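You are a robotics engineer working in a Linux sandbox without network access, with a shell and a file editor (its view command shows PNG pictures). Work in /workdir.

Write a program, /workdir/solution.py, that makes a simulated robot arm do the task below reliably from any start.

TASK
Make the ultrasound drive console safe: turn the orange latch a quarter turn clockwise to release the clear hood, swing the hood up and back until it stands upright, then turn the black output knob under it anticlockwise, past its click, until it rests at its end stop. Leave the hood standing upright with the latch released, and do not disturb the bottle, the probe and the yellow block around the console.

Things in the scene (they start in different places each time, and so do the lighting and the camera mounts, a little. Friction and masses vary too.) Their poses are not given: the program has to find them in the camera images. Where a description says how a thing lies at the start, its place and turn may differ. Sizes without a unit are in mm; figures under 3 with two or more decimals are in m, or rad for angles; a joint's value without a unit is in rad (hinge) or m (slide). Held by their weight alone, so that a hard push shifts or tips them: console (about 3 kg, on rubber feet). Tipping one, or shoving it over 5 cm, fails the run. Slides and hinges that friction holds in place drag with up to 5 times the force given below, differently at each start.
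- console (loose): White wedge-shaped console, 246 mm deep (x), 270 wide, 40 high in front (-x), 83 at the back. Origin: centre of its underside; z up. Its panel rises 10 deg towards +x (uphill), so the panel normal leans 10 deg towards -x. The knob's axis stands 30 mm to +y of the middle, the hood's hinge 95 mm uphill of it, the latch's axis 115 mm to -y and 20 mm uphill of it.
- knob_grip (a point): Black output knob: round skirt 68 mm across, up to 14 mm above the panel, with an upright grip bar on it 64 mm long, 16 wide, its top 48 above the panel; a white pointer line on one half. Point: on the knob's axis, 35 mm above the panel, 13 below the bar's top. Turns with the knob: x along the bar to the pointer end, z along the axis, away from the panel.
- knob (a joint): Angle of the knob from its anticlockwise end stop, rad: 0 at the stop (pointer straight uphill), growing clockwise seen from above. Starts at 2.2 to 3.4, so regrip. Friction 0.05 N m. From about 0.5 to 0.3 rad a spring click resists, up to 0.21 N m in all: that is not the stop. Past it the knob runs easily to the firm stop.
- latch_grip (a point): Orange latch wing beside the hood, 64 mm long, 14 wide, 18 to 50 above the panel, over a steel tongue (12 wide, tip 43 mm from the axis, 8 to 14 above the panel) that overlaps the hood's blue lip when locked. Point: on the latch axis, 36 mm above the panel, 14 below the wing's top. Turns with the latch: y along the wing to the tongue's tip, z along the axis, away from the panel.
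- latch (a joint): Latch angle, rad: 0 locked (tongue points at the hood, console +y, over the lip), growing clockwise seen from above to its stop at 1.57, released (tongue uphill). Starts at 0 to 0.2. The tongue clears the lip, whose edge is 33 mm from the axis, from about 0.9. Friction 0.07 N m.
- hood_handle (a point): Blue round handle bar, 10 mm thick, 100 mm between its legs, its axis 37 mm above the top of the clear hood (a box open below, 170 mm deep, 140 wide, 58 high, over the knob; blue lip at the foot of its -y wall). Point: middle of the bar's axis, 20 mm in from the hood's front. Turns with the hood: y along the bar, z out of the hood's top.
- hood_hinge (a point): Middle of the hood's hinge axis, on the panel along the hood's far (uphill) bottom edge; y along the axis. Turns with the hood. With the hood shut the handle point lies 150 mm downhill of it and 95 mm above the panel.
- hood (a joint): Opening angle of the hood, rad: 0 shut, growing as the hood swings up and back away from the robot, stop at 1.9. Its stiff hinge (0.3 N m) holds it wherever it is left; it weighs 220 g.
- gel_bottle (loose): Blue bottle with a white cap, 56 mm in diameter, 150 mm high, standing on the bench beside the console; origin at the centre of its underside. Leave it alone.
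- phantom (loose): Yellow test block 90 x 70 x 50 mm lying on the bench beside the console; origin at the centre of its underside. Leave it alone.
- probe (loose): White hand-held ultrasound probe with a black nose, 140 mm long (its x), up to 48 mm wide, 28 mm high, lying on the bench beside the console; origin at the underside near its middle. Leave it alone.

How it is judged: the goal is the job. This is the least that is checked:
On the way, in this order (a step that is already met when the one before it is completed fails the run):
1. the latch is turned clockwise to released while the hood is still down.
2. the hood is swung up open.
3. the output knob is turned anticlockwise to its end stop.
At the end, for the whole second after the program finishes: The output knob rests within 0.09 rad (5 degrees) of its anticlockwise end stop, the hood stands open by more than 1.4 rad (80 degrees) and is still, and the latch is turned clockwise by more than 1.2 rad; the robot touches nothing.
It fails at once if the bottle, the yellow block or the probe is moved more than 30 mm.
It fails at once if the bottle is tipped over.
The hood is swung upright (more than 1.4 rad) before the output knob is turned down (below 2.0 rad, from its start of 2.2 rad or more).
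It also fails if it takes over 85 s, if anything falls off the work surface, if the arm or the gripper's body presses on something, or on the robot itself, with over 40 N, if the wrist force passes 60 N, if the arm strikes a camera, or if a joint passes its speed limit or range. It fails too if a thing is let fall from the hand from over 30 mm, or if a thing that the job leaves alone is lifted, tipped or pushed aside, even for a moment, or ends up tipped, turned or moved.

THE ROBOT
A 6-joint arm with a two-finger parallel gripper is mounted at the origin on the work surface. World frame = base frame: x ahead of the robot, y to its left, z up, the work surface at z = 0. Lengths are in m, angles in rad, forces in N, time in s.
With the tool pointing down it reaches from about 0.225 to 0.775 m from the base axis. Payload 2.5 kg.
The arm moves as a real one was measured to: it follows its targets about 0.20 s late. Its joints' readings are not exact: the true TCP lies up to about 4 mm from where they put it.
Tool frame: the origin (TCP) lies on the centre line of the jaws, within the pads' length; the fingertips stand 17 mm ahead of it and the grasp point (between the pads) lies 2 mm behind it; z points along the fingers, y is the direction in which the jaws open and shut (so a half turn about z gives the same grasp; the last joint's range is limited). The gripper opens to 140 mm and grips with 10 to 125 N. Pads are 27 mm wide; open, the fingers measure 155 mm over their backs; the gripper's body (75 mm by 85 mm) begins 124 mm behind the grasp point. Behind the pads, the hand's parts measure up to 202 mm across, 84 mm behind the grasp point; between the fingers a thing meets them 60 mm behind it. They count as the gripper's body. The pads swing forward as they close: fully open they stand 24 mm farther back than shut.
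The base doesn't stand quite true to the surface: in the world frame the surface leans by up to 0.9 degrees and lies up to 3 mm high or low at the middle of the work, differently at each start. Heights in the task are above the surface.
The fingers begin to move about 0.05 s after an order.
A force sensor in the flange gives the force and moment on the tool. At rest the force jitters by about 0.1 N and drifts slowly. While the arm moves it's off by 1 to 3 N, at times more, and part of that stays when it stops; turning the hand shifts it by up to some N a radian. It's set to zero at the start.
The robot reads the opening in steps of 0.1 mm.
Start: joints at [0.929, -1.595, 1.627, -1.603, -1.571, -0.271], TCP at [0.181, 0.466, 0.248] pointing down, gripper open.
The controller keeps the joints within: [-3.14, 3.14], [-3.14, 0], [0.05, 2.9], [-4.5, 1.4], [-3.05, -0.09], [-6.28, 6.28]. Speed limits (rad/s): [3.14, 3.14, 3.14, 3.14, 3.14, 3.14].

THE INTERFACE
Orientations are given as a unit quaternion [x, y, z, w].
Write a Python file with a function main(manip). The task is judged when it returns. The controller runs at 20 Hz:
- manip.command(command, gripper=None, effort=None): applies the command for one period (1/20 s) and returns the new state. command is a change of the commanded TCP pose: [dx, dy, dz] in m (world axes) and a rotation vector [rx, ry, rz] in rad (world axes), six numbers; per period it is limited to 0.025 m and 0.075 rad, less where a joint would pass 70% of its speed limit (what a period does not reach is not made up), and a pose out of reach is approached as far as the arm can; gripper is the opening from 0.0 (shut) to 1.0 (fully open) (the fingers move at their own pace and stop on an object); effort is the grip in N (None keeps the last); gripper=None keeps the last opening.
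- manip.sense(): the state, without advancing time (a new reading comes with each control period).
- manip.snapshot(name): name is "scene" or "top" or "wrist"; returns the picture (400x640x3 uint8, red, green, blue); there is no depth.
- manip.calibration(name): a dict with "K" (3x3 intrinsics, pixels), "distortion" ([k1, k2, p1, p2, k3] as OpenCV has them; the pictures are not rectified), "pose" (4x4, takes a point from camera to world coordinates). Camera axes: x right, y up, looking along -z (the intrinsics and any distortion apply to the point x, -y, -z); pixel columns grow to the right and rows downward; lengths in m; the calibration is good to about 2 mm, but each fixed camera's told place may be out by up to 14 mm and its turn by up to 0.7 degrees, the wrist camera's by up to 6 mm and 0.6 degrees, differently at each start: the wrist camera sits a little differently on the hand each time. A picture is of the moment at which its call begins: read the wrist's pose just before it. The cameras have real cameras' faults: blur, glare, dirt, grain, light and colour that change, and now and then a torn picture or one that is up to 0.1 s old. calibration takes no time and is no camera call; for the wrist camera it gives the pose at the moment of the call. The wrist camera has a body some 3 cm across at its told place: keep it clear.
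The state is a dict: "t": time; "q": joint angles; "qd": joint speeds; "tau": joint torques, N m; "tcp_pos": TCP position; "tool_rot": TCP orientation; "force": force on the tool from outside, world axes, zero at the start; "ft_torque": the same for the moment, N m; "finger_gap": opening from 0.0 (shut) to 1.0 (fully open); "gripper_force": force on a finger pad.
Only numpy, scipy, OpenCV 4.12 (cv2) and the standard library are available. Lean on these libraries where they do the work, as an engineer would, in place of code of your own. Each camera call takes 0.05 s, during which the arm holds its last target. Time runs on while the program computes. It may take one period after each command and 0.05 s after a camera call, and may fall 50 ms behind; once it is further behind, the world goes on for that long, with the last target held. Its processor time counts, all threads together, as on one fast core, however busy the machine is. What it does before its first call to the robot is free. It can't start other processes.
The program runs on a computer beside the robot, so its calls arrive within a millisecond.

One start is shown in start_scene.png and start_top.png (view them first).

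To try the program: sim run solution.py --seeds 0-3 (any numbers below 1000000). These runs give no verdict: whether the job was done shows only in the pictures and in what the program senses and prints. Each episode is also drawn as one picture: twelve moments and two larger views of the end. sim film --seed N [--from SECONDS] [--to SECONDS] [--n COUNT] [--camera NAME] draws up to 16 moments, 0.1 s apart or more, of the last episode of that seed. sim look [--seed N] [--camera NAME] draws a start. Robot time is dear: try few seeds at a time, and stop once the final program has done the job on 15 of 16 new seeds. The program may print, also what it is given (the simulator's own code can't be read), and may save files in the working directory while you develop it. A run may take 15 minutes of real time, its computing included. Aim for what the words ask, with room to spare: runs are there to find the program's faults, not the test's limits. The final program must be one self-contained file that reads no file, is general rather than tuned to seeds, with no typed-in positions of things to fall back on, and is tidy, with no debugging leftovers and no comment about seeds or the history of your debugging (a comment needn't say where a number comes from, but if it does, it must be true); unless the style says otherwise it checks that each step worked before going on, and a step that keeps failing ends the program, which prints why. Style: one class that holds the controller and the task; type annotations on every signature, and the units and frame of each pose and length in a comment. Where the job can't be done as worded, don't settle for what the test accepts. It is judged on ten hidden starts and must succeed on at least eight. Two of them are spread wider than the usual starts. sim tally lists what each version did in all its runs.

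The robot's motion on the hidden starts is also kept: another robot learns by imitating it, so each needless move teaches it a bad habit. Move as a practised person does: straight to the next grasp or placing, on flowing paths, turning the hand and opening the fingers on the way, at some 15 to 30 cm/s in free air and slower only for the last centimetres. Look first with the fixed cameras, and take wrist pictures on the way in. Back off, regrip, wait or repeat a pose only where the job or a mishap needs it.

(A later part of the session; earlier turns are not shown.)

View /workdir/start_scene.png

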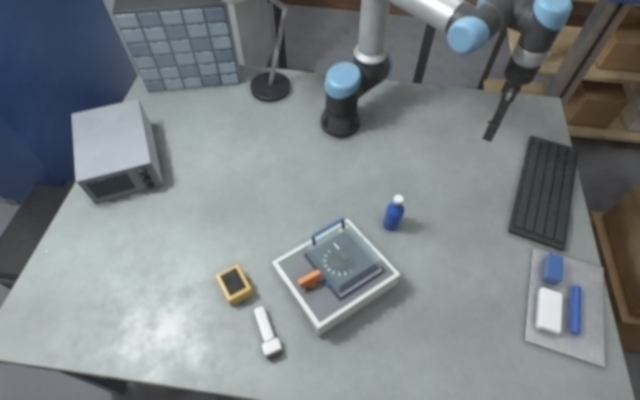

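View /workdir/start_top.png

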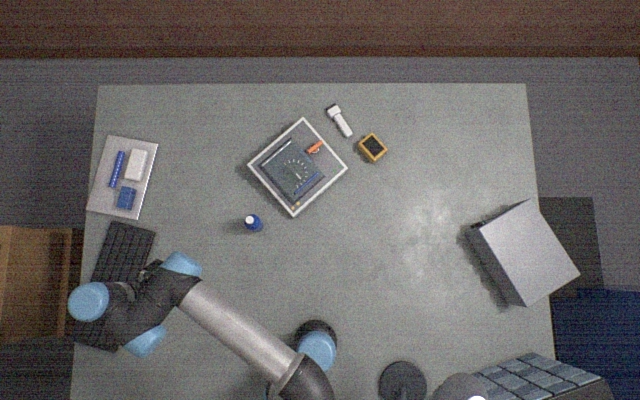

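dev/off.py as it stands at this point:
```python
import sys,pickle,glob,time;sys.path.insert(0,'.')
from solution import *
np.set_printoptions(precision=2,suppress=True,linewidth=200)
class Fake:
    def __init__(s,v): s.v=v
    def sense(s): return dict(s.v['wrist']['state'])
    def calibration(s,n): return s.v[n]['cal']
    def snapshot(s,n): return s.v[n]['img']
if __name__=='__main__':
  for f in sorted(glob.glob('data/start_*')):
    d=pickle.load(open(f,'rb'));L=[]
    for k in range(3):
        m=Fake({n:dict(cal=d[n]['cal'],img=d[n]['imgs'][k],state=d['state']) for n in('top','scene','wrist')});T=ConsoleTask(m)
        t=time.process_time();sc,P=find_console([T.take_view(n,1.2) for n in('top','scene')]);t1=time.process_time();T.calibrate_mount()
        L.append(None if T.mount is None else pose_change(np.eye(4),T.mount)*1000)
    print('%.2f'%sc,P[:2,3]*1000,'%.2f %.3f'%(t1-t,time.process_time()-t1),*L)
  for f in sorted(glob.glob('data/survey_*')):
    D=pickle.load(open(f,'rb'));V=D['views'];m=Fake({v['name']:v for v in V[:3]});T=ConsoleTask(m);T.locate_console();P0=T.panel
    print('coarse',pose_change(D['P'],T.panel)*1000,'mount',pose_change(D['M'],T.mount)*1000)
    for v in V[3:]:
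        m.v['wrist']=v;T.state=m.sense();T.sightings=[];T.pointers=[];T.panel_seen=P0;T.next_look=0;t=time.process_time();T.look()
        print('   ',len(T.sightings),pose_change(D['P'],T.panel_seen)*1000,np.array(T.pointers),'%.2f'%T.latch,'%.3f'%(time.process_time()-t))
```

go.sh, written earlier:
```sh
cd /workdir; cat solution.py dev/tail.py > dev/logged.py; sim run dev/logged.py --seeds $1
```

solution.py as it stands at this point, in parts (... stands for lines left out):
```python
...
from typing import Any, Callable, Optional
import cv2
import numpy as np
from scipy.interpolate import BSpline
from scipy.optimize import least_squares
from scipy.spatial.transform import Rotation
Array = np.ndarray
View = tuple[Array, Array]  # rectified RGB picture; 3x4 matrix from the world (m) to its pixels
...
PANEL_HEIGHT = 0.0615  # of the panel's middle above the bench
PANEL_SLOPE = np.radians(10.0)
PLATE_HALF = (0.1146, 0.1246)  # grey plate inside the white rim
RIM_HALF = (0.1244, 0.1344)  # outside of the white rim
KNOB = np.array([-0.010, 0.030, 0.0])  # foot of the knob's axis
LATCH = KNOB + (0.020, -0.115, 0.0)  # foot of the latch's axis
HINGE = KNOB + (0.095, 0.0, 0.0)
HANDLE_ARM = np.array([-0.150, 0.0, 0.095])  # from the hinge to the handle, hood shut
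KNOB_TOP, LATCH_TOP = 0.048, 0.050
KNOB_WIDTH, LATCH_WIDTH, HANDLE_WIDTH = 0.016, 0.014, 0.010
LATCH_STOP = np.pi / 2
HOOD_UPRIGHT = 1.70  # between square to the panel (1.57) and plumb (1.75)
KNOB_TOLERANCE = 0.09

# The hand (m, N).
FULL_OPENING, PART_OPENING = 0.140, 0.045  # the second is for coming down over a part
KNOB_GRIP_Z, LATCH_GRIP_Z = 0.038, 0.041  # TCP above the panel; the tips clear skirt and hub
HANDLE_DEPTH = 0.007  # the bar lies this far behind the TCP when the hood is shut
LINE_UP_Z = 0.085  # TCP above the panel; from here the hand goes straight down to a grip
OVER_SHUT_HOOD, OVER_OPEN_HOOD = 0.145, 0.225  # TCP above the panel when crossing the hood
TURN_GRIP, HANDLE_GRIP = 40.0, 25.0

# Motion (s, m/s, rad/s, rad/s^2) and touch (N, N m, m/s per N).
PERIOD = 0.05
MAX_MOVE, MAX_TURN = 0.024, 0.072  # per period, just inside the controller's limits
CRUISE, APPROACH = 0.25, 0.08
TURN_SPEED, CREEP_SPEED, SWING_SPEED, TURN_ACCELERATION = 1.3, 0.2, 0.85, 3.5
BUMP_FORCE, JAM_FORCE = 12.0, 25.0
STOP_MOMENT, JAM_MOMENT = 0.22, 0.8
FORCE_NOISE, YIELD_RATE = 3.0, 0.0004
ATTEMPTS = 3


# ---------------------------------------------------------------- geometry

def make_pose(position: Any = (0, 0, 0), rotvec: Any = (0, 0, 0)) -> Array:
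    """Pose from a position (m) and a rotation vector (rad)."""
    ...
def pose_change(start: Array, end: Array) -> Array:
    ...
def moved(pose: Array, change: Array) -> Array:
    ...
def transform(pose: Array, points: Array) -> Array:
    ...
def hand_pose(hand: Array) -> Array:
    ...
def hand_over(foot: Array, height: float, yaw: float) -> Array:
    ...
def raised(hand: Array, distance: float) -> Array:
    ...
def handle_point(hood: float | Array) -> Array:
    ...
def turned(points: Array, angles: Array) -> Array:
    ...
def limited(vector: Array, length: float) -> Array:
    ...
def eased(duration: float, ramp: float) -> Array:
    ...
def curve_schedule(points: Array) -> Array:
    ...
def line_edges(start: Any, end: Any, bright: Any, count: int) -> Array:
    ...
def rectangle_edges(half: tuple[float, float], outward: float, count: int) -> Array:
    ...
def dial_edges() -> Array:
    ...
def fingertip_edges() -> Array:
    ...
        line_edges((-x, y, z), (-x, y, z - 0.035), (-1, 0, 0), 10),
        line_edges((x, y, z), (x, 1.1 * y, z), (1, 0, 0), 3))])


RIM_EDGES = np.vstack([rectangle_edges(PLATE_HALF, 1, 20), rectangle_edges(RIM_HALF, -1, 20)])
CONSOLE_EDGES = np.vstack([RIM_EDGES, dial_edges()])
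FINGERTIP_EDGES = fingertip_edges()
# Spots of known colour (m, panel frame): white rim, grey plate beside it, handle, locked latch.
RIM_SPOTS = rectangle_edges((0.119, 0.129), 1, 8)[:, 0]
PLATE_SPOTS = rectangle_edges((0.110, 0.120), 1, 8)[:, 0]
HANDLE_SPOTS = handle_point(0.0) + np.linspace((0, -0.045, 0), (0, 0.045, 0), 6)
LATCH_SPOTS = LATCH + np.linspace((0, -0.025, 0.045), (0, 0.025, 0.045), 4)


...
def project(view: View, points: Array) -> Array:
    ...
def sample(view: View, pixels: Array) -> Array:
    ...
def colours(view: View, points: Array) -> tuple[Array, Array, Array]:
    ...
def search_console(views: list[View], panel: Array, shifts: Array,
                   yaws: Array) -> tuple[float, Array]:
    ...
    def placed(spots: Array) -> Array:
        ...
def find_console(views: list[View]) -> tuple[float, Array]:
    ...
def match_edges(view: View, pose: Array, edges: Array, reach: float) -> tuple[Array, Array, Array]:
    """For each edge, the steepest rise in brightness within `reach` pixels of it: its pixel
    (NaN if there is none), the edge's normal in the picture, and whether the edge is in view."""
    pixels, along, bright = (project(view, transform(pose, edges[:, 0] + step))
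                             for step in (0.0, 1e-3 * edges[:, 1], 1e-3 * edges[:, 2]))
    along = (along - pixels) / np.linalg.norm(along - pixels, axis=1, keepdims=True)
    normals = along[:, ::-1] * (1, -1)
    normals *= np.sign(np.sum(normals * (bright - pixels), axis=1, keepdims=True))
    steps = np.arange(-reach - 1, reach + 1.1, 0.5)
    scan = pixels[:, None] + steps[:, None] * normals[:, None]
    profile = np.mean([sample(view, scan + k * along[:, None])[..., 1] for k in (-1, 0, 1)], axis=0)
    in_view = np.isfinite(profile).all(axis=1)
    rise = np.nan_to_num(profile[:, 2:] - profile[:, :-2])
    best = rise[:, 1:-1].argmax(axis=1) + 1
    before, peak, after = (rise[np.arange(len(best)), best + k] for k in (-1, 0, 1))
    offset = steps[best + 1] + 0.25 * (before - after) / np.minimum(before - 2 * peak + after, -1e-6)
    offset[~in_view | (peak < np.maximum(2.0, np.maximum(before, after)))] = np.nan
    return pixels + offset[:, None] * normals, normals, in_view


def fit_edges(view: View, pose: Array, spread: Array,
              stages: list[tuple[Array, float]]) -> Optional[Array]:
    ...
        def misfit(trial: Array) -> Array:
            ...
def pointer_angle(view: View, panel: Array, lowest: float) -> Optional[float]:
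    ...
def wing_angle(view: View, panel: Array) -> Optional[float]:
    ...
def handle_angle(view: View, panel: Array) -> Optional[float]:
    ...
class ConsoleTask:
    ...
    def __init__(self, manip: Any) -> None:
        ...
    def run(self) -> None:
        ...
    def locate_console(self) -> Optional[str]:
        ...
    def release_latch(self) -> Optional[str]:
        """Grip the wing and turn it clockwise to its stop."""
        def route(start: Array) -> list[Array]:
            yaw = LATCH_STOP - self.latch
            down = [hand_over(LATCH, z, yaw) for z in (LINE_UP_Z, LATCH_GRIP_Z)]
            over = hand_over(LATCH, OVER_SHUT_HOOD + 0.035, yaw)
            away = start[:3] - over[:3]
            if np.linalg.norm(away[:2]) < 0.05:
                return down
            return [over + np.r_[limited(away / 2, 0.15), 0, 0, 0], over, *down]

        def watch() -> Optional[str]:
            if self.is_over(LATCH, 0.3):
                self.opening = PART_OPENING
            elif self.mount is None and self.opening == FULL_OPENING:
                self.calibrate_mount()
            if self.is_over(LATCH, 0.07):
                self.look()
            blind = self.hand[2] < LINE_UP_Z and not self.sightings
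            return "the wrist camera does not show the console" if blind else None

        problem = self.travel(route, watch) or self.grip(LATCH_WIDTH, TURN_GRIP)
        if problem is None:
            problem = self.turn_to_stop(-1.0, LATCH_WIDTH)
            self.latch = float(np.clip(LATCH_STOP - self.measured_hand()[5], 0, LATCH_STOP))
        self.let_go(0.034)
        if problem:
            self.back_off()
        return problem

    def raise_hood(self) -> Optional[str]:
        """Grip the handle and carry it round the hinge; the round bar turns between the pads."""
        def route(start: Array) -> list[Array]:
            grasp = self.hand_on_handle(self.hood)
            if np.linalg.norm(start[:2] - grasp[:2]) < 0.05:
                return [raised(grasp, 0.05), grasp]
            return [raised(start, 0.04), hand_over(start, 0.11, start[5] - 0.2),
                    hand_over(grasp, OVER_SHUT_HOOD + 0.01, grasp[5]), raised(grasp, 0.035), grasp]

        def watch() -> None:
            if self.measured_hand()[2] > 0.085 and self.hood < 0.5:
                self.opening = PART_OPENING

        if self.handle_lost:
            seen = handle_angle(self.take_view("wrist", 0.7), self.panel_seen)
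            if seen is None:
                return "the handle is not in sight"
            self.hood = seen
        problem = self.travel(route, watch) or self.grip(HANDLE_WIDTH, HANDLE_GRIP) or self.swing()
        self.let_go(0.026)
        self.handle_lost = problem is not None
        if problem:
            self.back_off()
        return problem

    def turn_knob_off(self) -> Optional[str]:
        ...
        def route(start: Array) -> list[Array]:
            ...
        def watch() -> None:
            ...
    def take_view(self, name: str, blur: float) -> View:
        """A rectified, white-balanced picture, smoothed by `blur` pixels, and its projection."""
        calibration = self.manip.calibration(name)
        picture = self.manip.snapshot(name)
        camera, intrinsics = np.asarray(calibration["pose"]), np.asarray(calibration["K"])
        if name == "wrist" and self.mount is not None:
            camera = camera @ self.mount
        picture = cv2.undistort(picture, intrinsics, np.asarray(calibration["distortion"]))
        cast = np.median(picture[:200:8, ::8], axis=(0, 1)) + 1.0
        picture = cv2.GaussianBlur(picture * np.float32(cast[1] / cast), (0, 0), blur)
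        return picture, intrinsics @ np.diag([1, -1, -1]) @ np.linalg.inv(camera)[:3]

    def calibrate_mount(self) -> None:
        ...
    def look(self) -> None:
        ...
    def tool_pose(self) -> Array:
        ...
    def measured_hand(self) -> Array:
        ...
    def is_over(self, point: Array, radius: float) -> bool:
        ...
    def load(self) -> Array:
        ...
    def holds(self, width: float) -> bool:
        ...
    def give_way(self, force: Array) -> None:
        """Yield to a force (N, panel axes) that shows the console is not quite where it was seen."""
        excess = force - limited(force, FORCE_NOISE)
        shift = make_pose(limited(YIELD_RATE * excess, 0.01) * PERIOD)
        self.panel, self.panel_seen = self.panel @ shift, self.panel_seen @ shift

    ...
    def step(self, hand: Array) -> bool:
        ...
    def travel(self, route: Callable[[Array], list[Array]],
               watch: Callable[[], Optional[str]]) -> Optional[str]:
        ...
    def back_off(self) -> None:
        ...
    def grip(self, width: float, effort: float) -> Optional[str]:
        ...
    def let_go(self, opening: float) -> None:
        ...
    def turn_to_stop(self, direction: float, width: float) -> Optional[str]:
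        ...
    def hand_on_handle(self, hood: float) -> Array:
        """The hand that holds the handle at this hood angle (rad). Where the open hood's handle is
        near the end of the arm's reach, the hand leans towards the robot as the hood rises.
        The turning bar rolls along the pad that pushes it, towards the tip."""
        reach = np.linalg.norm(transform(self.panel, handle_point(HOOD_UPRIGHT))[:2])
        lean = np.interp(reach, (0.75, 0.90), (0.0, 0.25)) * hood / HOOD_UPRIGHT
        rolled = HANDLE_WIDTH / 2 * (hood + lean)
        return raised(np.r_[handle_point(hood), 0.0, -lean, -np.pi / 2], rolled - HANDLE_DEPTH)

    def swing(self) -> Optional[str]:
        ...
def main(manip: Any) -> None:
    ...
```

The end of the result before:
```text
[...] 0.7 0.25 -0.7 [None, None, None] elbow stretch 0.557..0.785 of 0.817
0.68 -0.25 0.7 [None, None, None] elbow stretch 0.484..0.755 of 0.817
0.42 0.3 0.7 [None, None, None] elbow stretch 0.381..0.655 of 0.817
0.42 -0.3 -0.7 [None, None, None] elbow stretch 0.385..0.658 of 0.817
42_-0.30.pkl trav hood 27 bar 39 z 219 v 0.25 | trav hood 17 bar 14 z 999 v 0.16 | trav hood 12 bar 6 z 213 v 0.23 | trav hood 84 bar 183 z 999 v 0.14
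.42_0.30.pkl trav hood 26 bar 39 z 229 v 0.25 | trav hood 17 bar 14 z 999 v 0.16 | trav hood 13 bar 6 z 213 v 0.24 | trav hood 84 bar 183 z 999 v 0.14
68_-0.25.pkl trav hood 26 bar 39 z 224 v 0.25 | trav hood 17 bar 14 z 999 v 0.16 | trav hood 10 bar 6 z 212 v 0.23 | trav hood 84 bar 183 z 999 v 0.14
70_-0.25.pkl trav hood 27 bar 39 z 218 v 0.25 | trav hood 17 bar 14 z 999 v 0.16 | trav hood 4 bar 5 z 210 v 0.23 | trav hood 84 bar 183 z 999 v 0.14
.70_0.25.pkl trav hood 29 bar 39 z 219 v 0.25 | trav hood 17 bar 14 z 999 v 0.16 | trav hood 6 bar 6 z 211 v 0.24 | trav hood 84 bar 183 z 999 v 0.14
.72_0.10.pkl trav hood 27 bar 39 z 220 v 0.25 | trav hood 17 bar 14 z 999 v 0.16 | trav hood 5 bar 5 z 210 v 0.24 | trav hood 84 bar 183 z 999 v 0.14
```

```bash
cd /workdir; python3 - <<'E'
s=open('solution.py').read()
def rep(a,b,n=1):
    global s
    assert s.count(a)==n,a
    s=s.replace(a,b)
rep("(0.75, 0.90), (0.0, 0.25))","(0.75, 0.90), (0.0, 0.19))")
rep("self.let_go(0.034)","self.let_go(LATCH_RELEASE)")
rep("self.let_go(0.026)","self.let_go(HANDLE_RELEASE)")
rep("[2] > 0.085 and","[2] > LINE_UP_Z and")
rep('''KNOB_GRIP_Z, LATCH_GRIP_Z =''','''LATCH_RELEASE, HANDLE_RELEASE = 0.034, 0.026  # openings that keep the fingers off the hood
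KNOB_GRIP_Z, LATCH_GRIP_Z =''')
rep('''    offset = steps[best + 1] + 0.25 * (before - after) / np.minimum(before - 2 * peak + after, -1e-6)
''','''    curvature = np.minimum(before - 2 * peak + after, -1e-6)
    offset = steps[best + 1] + 0.25 * (before - after) / curvature
''')
rep("Yield to a force (N, panel axes) that shows the console is not quite where it was seen.","Yield to a force (N, panel axes): the console is not quite where it was seen.")
rep("# Motion (s, m/s, rad/s, rad/s^2) and touch (N, N m, m/s per N).\nPERIOD = 0.05\nMAX_MOVE, MAX_TURN = 0.024, 0.072  # per period,","# Motion and touch.\nPERIOD = 0.05  # s\nMAX_MOVE, MAX_TURN = 0.024, 0.072  # m and rad per period,")
rep("CRUISE, APPROACH = 0.25, 0.08\n","CRUISE, APPROACH = 0.25, 0.08  # m/s\n")
rep("TURN_SPEED, CREEP_SPEED, SWING_SPEED, TURN_ACCELERATION = 1.3, 0.2, 0.85, 3.5\n","TURN_SPEED, CREEP_SPEED, SWING_SPEED = 1.3, 0.2, 0.85  # rad/s\nTURN_ACCELERATION = 3.5  # rad/s^2\n")
rep("= 12.0, 25.0\n","= 12.0, 25.0  # N\n")
rep("= 0.22, 0.8\n","= 0.22, 0.8  # N m\n")
rep("= 3.0, 0.0004\n","= 3.0, 0.0004  # N; m/s per N\n")
open('solution.py','w').write(s)
E
awk 'length>100{print FILENAME": "FNR": "length}' solution.py; python3 dev/kin.py; python3 dev/clear.py /tmp/k_* | cut -d'|' -f3
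python3 - <<'E'
import sys,pickle,glob;sys.path.insert(0,'/workdir')
from solution import *
d=[]
for f in glob.glob('/workdir/data/run_*')+glob.glob('/workdir/data/old/*'):
    for e in [e for e in pickle.load(open(f,'rb'))['ev'] if e['n']=='travel']:
        if e['sight']: d.append(max(np.linalg.norm(pose_change(e['panel'],p)[:3]) for p in e['sight']))
print('worst sighting per approach, mm',np.sort(d)[-8:]*1000)
E
sim run solution.py --seeds 5000-5007
```

```text
0.72 0.1 0 [None, None, None] elbow stretch 0.524..0.764 of 0.817
0.7 -0.25 -0.4 [None, None, None] elbow stretch 0.475..0.777 of 0.817
0.7 0.25 -0.7 [None, None, None] elbow stretch 0.557..0.796 of 0.817
0.68 -0.25 0.7 [None, None, None] elbow stretch 0.484..0.760 of 0.817
0.42 0.3 0.7 [None, None, None] elbow stretch 0.381..0.655 of 0.817
0.42 -0.3 -0.7 [None, None, None] elbow stretch 0.385..0.658 of 0.817
 trav hood 12 bar 6 z 213 v 0.23 
 trav hood 13 bar 6 z 213 v 0.24 
 trav hood 10 bar 6 z 212 v 0.23 
 trav hood 6 bar 6 z 211 v 0.23 
 trav hood 8 bar 6 z 211 v 0.24 
 trav hood 6 bar 6 z 211 v 0.24 
worst sighting per approach, mm [1.19412569 1.20399223 1.28476809 1.38835689 1.73599592 1.89030924
 2.11808251 2.71442294]
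seed 5000: ran (19.35 s)
  peaks (forces smoothed over 0.04 s; joint_speed as a share of its limit): {'wrist_N': 13.16, 'joint_speed': 0.47}
  printed:
    Console safe: latch 1.57 rad, hood 1.68 rad, knob -0.01 rad.
seed 5001: ran (19.2 s)
  peaks (forces smoothed over 0.04 s; joint_speed as a share of its limit): {'wrist_N': 13.02, 'joint_speed': 0.48}
  printed:
    Console safe: latch 1.57 rad, hood 1.68 rad, knob -0.00 rad.
seed 5002: ran (19.1 s)
  peaks (forces smoothed over 0.04 s; joint_speed as a share of its limit): {'wrist_N': 12.59, 'joint_speed': 0.51}
  printed:
    Console safe: latch 1.57 rad, hood 1.68 rad, knob -0.00 rad.
seed 5003: ran (19.6 s)
  peaks (forces smoothed over 0.04 s; joint_speed as a share of its limit): {'wrist_N': 12.32, 'joint_speed': 0.47}
  printed:
    Console safe: latch 1.57 rad, hood 1.68 rad, knob -0.01 rad.
seed 5004: ran (19.5 s)
  peaks (forces smoothed over 0.04 s; joint_speed as a share of its limit): {'wrist_N': 12.43, 'joint_speed': 0.43}
  printed:
    Console safe: latch 0.36 rad, hood 1.68 rad, knob 0.01 rad.
seed 5005: ran (20.05 s)
  peaks (forces smoothed over 0.04 s; joint_speed as a share of its limit): {'wrist_N': 14.4, 'joint_speed': 0.43}
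  printed:
    Console safe: latch 1.57 rad, hood 1.69 rad, knob 0.00 rad.
seed 5006: ran (19.6 s)
  peaks (forces smoothed over 0.04 s; joint_speed as a share of its limit): {'wrist_N': 12.39, 'joint_speed': 0.49}
  printed:
    Console safe: latch 1.09 rad, hood 1.68 rad, knob -0.02 rad.
seed 5007: ran (8.95 s)
  peaks (forces smoothed over 0.04 s; joint_speed as a share of its limit): {'wrist_N': 1.68, 'joint_speed': 0.34}
  printed:
    Trying to release the latch: the wrist camera does not show the console.
    Trying to release the latch: the wrist camera does not show the console.
    Trying to release the latch: the wrist camera does not show the console.
    Stopped: could not release the latch in 3 attempts.
seed 5000 drawn, picture: /workdir/pics/film_39_5000.png
seed 5001 drawn, picture: /workdir/pics/film_39_5001.png
seed 5002 drawn, picture: /workdir/pics/film_39_5002.png
seed 5003 drawn, picture: /workdir/pics/film_39_5003.png
seed 5004 drawn, picture: /workdir/pics/film_39_5004.png
seed 5005 drawn, picture: /workdir/pics/film_39_5005.png
seed 5006 drawn, picture: /workdir/pics/film_39_5006.png
seed 5007 drawn, picture: /workdir/pics/film_39_5007.png
8 run
```

View /workdir/pics/film_39_5007.png

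View /workdir/pics/film_39_5004.png

View /workdir/pics/film_39_5006.png

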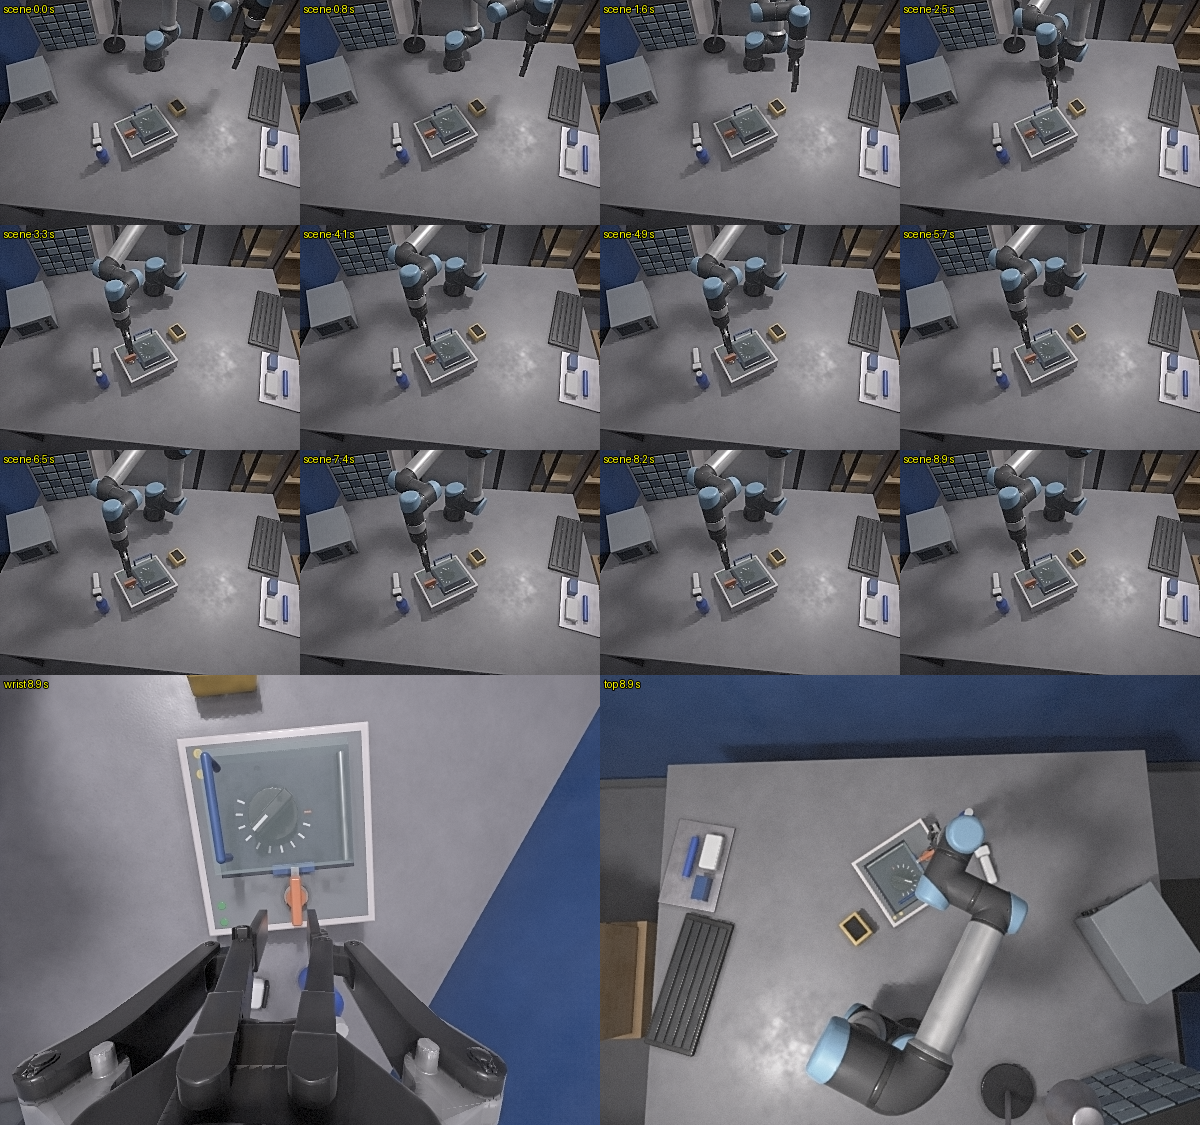

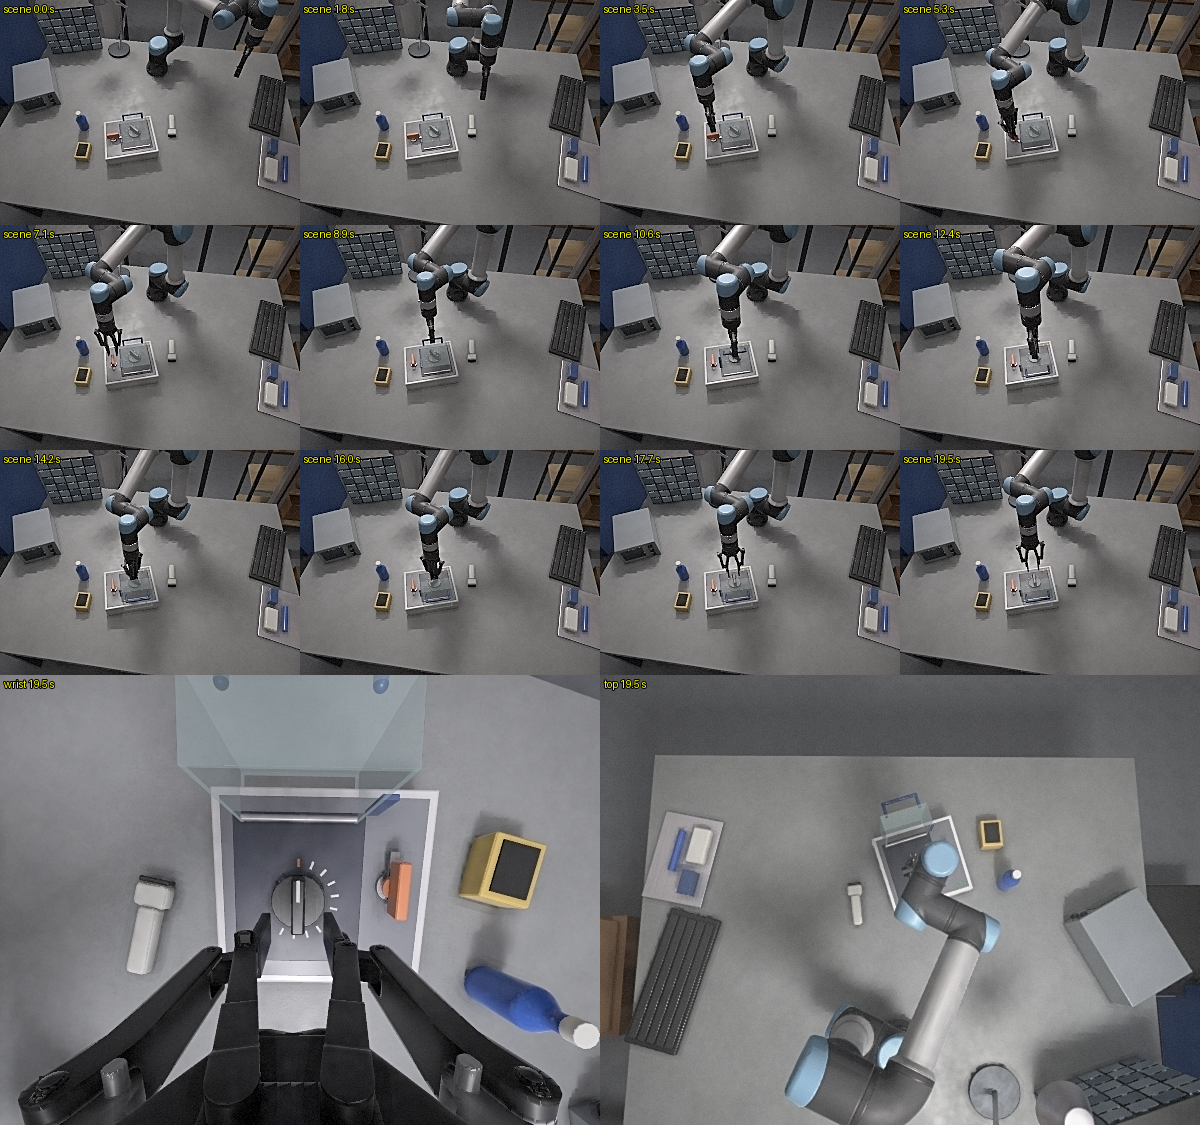

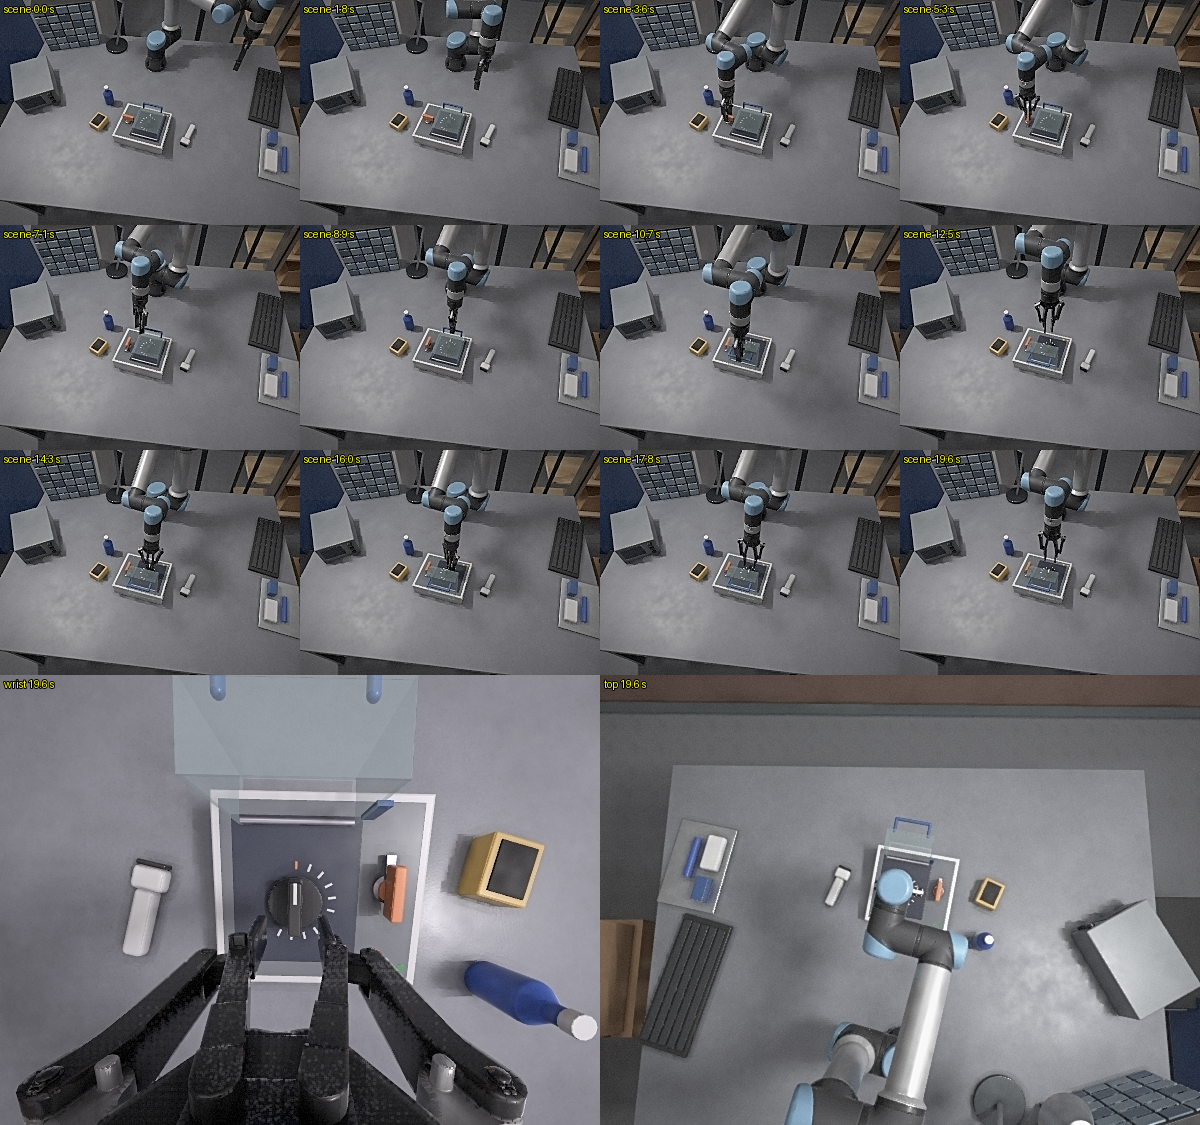

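```bash
cd /workdir; mv data/run_* data/old; bash dev/go.sh 5007 | tail -3; cat > dev/dbg2.py <<'E'
import sys;sys.path.insert(0,'dev')
from off import *
import solution as S
L=pickle.load(open(sys.argv[1],'rb'));sh=L['shots'];m=Fake({s['name']:s for s in sh[:3]});T=ConsoleTask(m);T.locate_console()
print('mount',None if T.mount is None else pose_change(np.eye(4),T.mount)*1000)
o=S.match_edges;last={}
def me(v,p,e,r):
    q=o(v,p,e,r);last.update(v=v,p=p,e=e,q=q);return q
S.match_edges=me;P0=T.panel;out=[]
for s in sh[3:15]:
    m.v['wrist']=s;T.state=m.sense();T.next_look=0;T.hand=T.measured_hand();last.clear();T.look()
    if not last: continue
    q,n,iv=last['q'];pr=project(last['v'],transform(last['p'],last['e'][:,0]));d=((q-pr)*n).sum(1)
    print(len(T.sightings),pose_change(P0,last['p'])*1000,iv.sum(),np.isfinite(d).sum(),(abs(d)<.6).sum())
    im=cv2.resize(s['img'][:230,160:480,::-1],None,fx=2,fy=2,interpolation=cv2.INTER_CUBIC)
    for a,dd in zip(pr[iv],d[iv]): cv2.circle(im,tuple(((a-(160,0)+.5)*2).astype(int)),1,(0,255,0) if abs(dd)<.6 else (0,0,255) if np.isfinite(dd) else (255,0,0),-1)
    out.append(im)
cv2.imwrite('pics/dbg.png',np.vstack([np.hstack(out[:3]),np.hstack(out[3:6])]))
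E
python3 dev/dbg2.py data/run_*
```

View /workdir/pics/dbg.png

```text
    /workdir/data/run_1799218254_53_-1.pkl
seed 5007 drawn, picture: /workdir/pics/film_40_5007.png
1 run
mount [ 5.78 -0.2   0.39  0.17 -5.89 -2.71]
0 [ 13.31 -17.   -29.85   0.17  -0.86 -11.8 ] 147 43 36
0 [ 20.52 -12.77   3.55   3.56   1.33 117.92] 156 28 12
0 [ 12.41 -19.49   0.13  -9.09 134.35 -10.38] 159 42 36
0 [  7.26  -6.43  -0.8    2.16  13.53 -11.82] 164 94 67
0 [  5.81 -13.46  -0.28  14.42 -11.1  -19.33] 161 48 38
0 [  5.52 -14.65  -5.82   1.89  29.21 -10.18] 162 33 31
0 [ 27.57 -33.35  38.2  -14.14  71.06 -72.21] 155 25 10
0 [  8.1  -25.34   5.56  34.14  -3.87 -24.87] 161 40 33
0 [ 13.92 -19.2  -25.14  -7.67   5.52  -4.16] 166 28 22
0 [  15.73  -29.06    2.28   -1.52    0.72 -193.82] 162 25 11
0 [  2.38 -11.65  -9.88  -4.89   1.73 -15.95] 169 22 14
0 [  2.34 -11.91  -9.38  -1.71  -0.15 -12.07] 168 18 12
```

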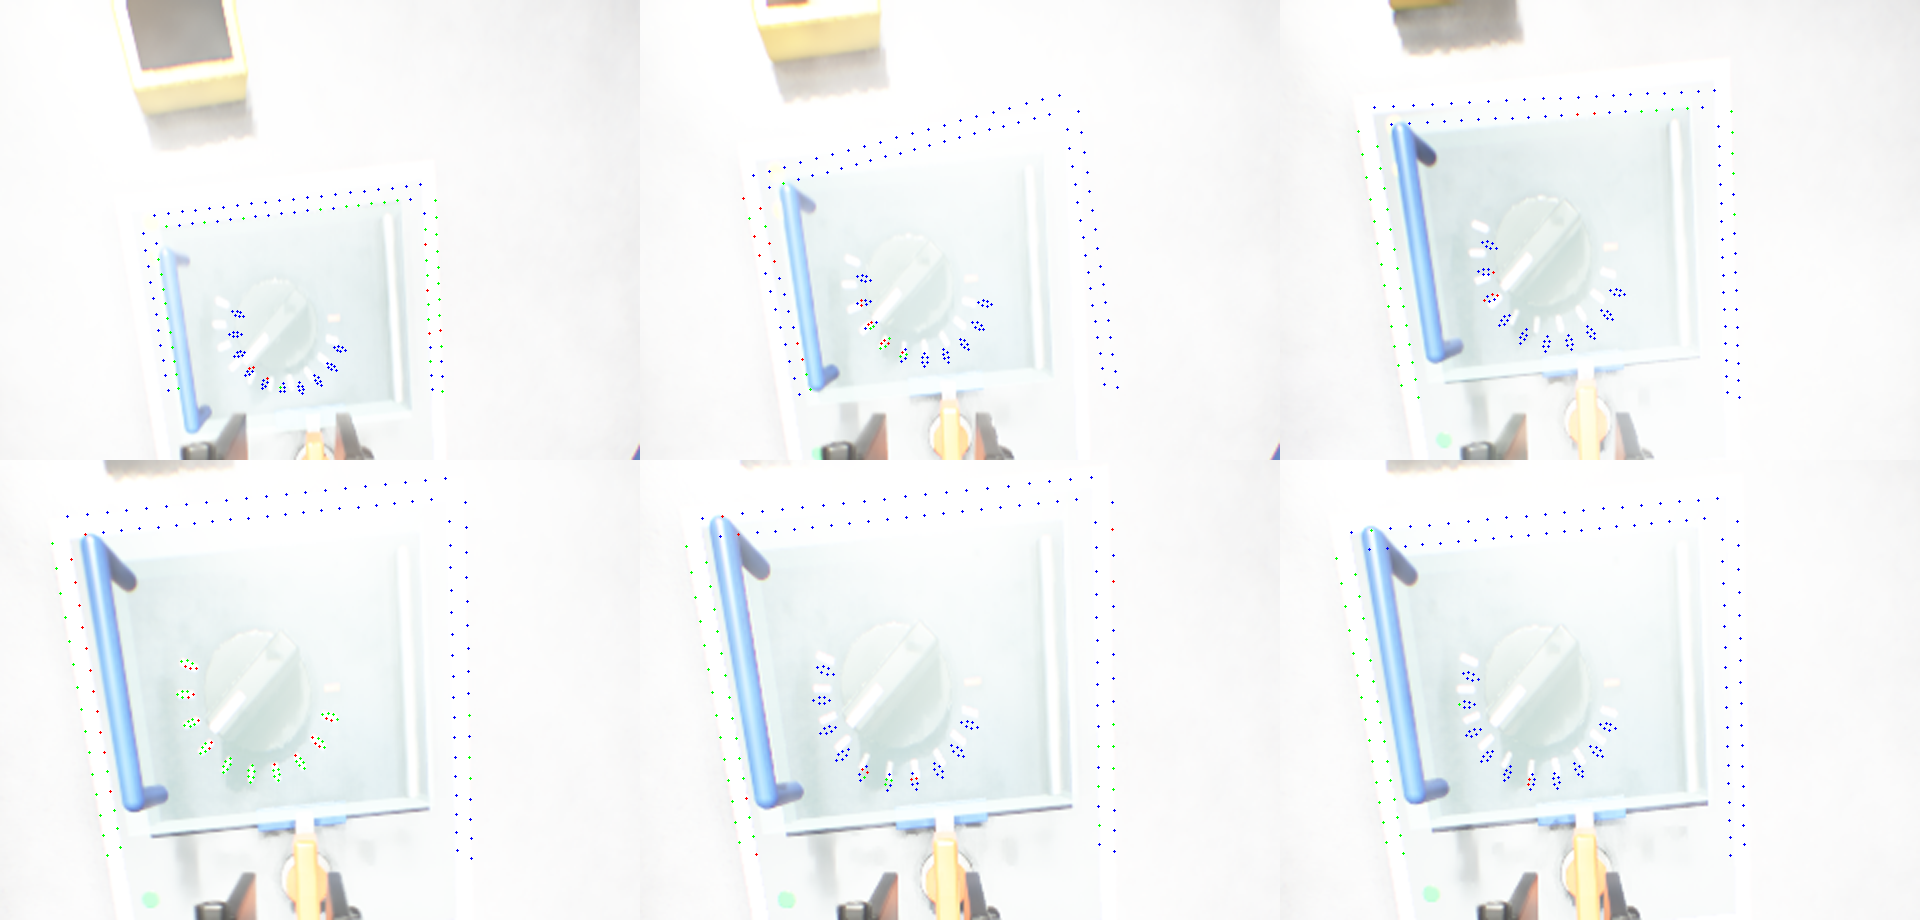

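```bash
cd /workdir; cp solution.py dev/v1.py; python3 - <<'E'
import pickle,glob,numpy as np
L=pickle.load(open(glob.glob('/workdir/data/run_*')[0],'rb'))
im=L['shots'][5]['img'];print(im[100,190:410:3,1]);print(im[20:70:2,300,1])
s=open('/workdir/solution.py').read()
def rep(a,b,n=1):
    global s
    assert s.count(a)==n,a
    s=s.replace(a,b)
rep('''        cast = np.median''','''        picture = cv2.LUT(picture, TONE_CURVE)
        cast = np.median''')
rep('''# Spots of known''','''# Stretches the grey levels near white, where an overexposed picture keeps its detail.
TONE_CURVE = np.float32(-256 * np.log(1 - np.arange(256) / 257))
# Spots of known''')
open('/workdir/solution.py','w').write(s)
E
cat > dev/bench.py <<'E'
import sys,importlib,pickle,glob,time;sys.path.insert(0,'.');sys.path.insert(0,'dev')
from off import Fake,np,cv2,pose_change,moved
S=importlib.import_module(sys.argv[1]);rng=np.random.default_rng(0)
def burn(im,target):
    x=(im/255.)**2.2;med=np.median(x[:200,200:440]);x=x/med*target
    return np.clip(255*np.tanh(x)**(1/2.2)+rng.normal(0,.5,im.shape)+.5,0,255).astype(np.uint8)
DEG=dict(plain=lambda im:im,burn2=lambda im:burn(im,2),burn3=lambda im:burn(im,3),
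  dark=lambda im:np.clip(im*(35/np.median(im[:200]))+rng.normal(0,4,im.shape),0,255).astype(np.uint8),
  noisy=lambda im:np.clip(im+rng.normal(0,10,im.shape),0,255).astype(np.uint8),
  blur=lambda im:cv2.GaussianBlur(im,(0,0),1.5))
files=sorted(glob.glob('data/run_*'))+sorted(glob.glob('data/old/*'))
for dn in sys.argv[2:] or DEG:
    res=[];ce=[];me=[]
    for f in files:
        L=pickle.load(open(f,'rb'));sh=L['shots'];tr=[e for e in L['ev'] if e['n']=='travel'];bad='53_-1.' in f
        if bad and dn!='plain': continue
        m=Fake({s['name']:dict(s,img=DEG[dn](s['img'])) for s in sh[:3]});T=S.ConsoleTask(m)
        if T.locate_console(): ce.append(999);continue
        ce.append(np.linalg.norm(pose_change(tr[0]['panel'],T.panel)[:2])*1e3);P0=T.panel;row=[]
        me.append(99 if T.mount is None else np.linalg.norm((T.mount-tr[0]['mount'])@[0,0,-.23,1])*1e3)
        for k,e in enumerate(tr):
            ss=[s for s in sh[3:] if e['t0']<=s['state']['t']<e['t1']]
            if not ss or (bad and k): continue
            T.sightings=[];T.pointers=[];T.knob_lowest=-.3 if k==3 else 2.;T.latch=.1
            if k: T.panel=T.panel_seen=tr[k-1]['panel']
            for s in ss:
                m.v['wrist']=dict(s,img=DEG[dn](s['img']));T.state=m.sense();T.next_look=0;T.hand=T.measured_hand();T.look()
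            res.append((k,len(ss),len(T.sightings),np.linalg.norm(pose_change(e['panel'],T.panel_seen)[:3])*1e3,abs(T.knob-e['knob']) if T.pointers else 9,abs(T.latch-e['latch'])))
            if bad: print('  overexposed start: seen %d/%d'%(len(T.sightings),len(ss)),T.pointers,T.latch,[pose_change(T.panel_seen,p)[:3]*1e3 for p in T.sightings]);res.pop();ce.pop();me.pop()
    r=np.array(res);print(dn,'coarse',np.sort(ce)[-3:],'mount',np.sort(me)[-3:])
    for k in(0,2,3):
        q=r[r[:,0]==k];print('   approach',k,'seen',q[:,2].astype(int),'err',np.sort(q[:,3])[-3:],'knob',np.sort(q[:,4])[-3:],'latch',np.sort(q[:,5])[-2:])
E
export OMP_NUM_THREADS=1 OPENBLAS_NUM_THREADS=1; python3 dev/bench.py v1 > /tmp/a & python3 dev/bench.py solution > /tmp/b; wait; cat /tmp/a; echo; cat /tmp/b; python3 dev/off.py | tail -24 | cut -c1-100
```

```text
[250 249 248 246 245 254 255 255 238 240 239 196 219 179 236 229 230 231
 233 233 233 231 231 231 235 235 234 232 231 229 230 246 244 239 240 247
 249 236 235 239 240 242 242 241 243 243 244 243 243 243 243 242 241 241
 238 234 255 248 240 254 249 251 252 255 255 255 251 251 251 251 251 251
 251 251]
[253 253 253 253 252 253 252 252 252 255 255 255 255 255 254 254 254 254
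 254 254 249 246 246 246 244]
  overexposed start: seen 0/2 [] 0.1 []
plain coarse [11.84 13.03 14.76] mount [0. 0. 0.]
   approach 0 seen [5 5 4 5 4 5 5 4 5 5 4] err [0. 0. 0.] knob [0. 0. 0.] latch [0. 0.]
   approach 2 seen [6 5 4 6 4 6 6 6 6 3 6] err [0.03 0.04 0.19] knob [0. 0. 0.] latch [0.01 0.01]
   approach 3 seen [3 4 4 4 4 3 3 4 4 4 3] err [0.02 0.02 0.03] knob [0. 0. 0.] latch [0. 0.]
burn2 coarse [999 999 999] mount []

  overexposed start: seen 0/2 [] 0.1 []
plain coarse [12.66 13.   16.15] mount [0.35 0.52 0.54]
   approach 0 seen [3 5 4 5 5 5 5 4 5 5 4] err [0.38 0.51 0.52] knob [0.01 0.01 0.02] latch [0.01 0.01]
   approach 2 seen [3 5 2 5 6 4 5 6 6 2 6] err [0.82 0.97 1.09] knob [0.   0.01 0.02] latch [0.02 0.03]
   approach 3 seen [2 4 4 3 4 4 3 4 4 4 2] err [0.59 0.75 0.76] knob [0.01 0.01 0.01] latch [0.01 0.07]
burn2 coarse [ 13.91  24.72 759.68] mount [0.31 0.31 0.47]
   approach 0 seen [1 5 4 2 4 3 3 3 4 5 0] err [  0.82   1.29 760.32] knob [0.04 0.04 9.  ] latch [0.03 0.08]
   approach 2 seen [5 3 2 4 0 0 3 5 3 0 5] err [2.22 3.   3.76] knob [9. 9. 9.] latch [1.46 1.46]
   approach 3 seen [3 4 4 4 1 2 3 1 3 4 2] err [0.67 0.9  1.01] knob [0.01 0.01 0.02] latch [0.46 0.46]
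burn3 coarse [999. 999. 999.] mount [0.54 0.65 9.62]
   approach 0 seen [0 0 0 0 0 0 0] err [12.14 13.76 50.9 ] knob [9. 9. 9.] latch [0.06 0.09]
   approach 2 seen [0 0 0 0 1 0 0] err [3.   3.76 4.34] knob [9. 9. 9.] latch [1.47 1.47]
   approach 3 seen [2 0 0 0 4 0 0] err [1.4  1.55 2.72] knob [9. 9. 9.] latch [1.47 1.47]
dark coarse [11.97 12.99 14.43] mount [0.2  0.23 0.25]
   approach 0 seen [5 5 4 4 5 5 5 4 5 3 4] err [0.54 0.58 1.39] knob [0.01 0.01 0.01] latch [0.01 0.01]
   approach 2 seen [6 5 4 6 4 6 6 6 6 4 6] err [0.76 0.78 1.5 ] knob [0.01 0.01 0.02] latch [0.01 0.04]
   approach 3 seen [1 4 4 4 4 3 3 4 4 4 4] err [0.4  0.47 0.88] knob [0.01 0.01 0.01] latch [0.03 1.16]
noisy coarse [11.44 13.06 16.08] mount [0.62 0.71 0.72]
   approach 0 seen [4 5 4 5 4 5 5 4 5 5 4] err [0.66 0.66 1.19] knob [0.01 0.01 0.02] latch [0.01 0.02]
   approach 2 seen [4 5 2 6 6 5 5 6 6 3 6] err [1.06 1.07 1.32] knob [0.01 0.01 0.01] latch [0.01 0.02]
   approach 3 seen [2 4 4 2 4 4 3 4 3 4 2] err [0.7  0.82 0.85] knob [0.01 0.01 0.01] latch [0.02 0.07]
blur coarse [12.29 12.66 16.31] mount [1.43 1.93 2.01]
   approach 0 seen [0 0 0 0 1 0 0 0 0 0 0] err [12.79 13.47 16.59] knob [9. 9. 9.] latch [0.08 0.09]
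   approach 2 seen [0 0 0 0 3 0 0 0 0 0 0] err [2.72 3.   4.34] knob [9. 9. 9.] latch [1.47 1.47]
   approach 3 seen [0 0 0 0 2 0 0 0 0 0 0] err [1.69 2.4  2.74] knob [9. 9. 9.] latch [1.47 1.47]
coarse [ 6.37 -4.55 -0.49  1.11  9.6   3.  ] mount [ 0.5   0.81 -0.67 -3.52  2.36  0.38]
    1 [-0.51 -0.85 -1.41 -0.48  3.44  0.09] [2.98] 0.13 0.022
    1 [-0.14 -0.34 -1.9  -1.7   3.65  0.96] [2.97] 0.13 0.026
    1 [-0.63  0.48 -1.27  2.96  7.48  1.16] [2.97] 0.13 0.028
    1 [ 0.59  0.66 -1.43  4.33  0.58  0.87] [2.98] 0.15 0.024
    1 [ 0.91 -0.3  -1.14 -2.97 -4.31 -0.76] [2.98] 0.14 0.024
coarse [ -1.96  14.27   0.88   6.67 -16.9    2.14] mount [-0.3   1.54 -0.57 -7.35 -0.23  4.11]
    1 [-0.35 -1.81 -0.99 -2.8   0.92  4.85] [2.44] 0.06 0.021
    1 [-0.41 -1.02 -1.66 -3.47  2.91  4.61] [2.44] 0.05 0.023
    1 [-1.44  0.11 -0.55  5.38 15.34  5.02] [2.45] 0.04 0.021
    1 [ 0.73  1.42 -0.98  5.41 -0.19  4.65] [2.44] 0.07 0.022
    1 [ 1.48 -0.26 -0.31  4.61 -6.27  2.12] [2.45] 0.07 0.021
coarse [-3.17  4.2  -1.71 -5.55 -7.51  2.35] mount [ 0.75  0.74  0.74 -4.57  3.74  1.64]
    1 [-0.88 -0.98  0.45 -3.26  2.7   0.93] [2.84] 0.06 0.020
    1 [-0.51 -0.48 -0.16 -2.56  5.68  0.68] [2.85] 0.05 0.020
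    1 [-0.86  0.64  0.69  3.67  5.2   0.79] [2.85] 0.04 0.021
    1 [ 0.8   0.9   0.47  3.03 -2.01  0.16] [2.86] 0.09 0.020
    1 [ 0.91 -0.34  0.64 -2.4   0.8  -0.3 ] [2.86] 0.09 0.022
coarse [ 4.99 12.96 -0.33 -3.98 -3.95 15.13] mount [-0.81  0.05  0.46  0.02 -2.44  4.33]
    1 [ 0.2   0.12  0.68 -1.05  0.94  5.08] [3.01] 0.08 0.021
    1 [-0.22  0.3   0.17  0.96  1.2   5.32] [3.01] 0.08 0.020
    1 [ 0.05 -0.15  0.28  1.51  2.5   5.95] [3.03] 0.07 0.019
    1 [ 0.43  0.06  0.86 -0.98  2.08  4.45] [3.02] 0.08 0.019
    1 [ 0.13  0.18  0.76  2.46 -0.52  4.41] [3.02] 0.09 0.020
Traceback (most recent call last):
  File "/workdir/dev/bench.py", line 32, in <module>
    q=r[r[:,0]==k];print('   approach',k,'seen',q[:,2].astype(int),'err',np.sort(q[:,3])[-3:],'knob',np.sort(q[:,4])[-3:],'latch',np.sort(q[:,5])[-2:])
        ~^^^^^
IndexError: too many indices for array: array is 1-dimensional, but 2 were indexed
```

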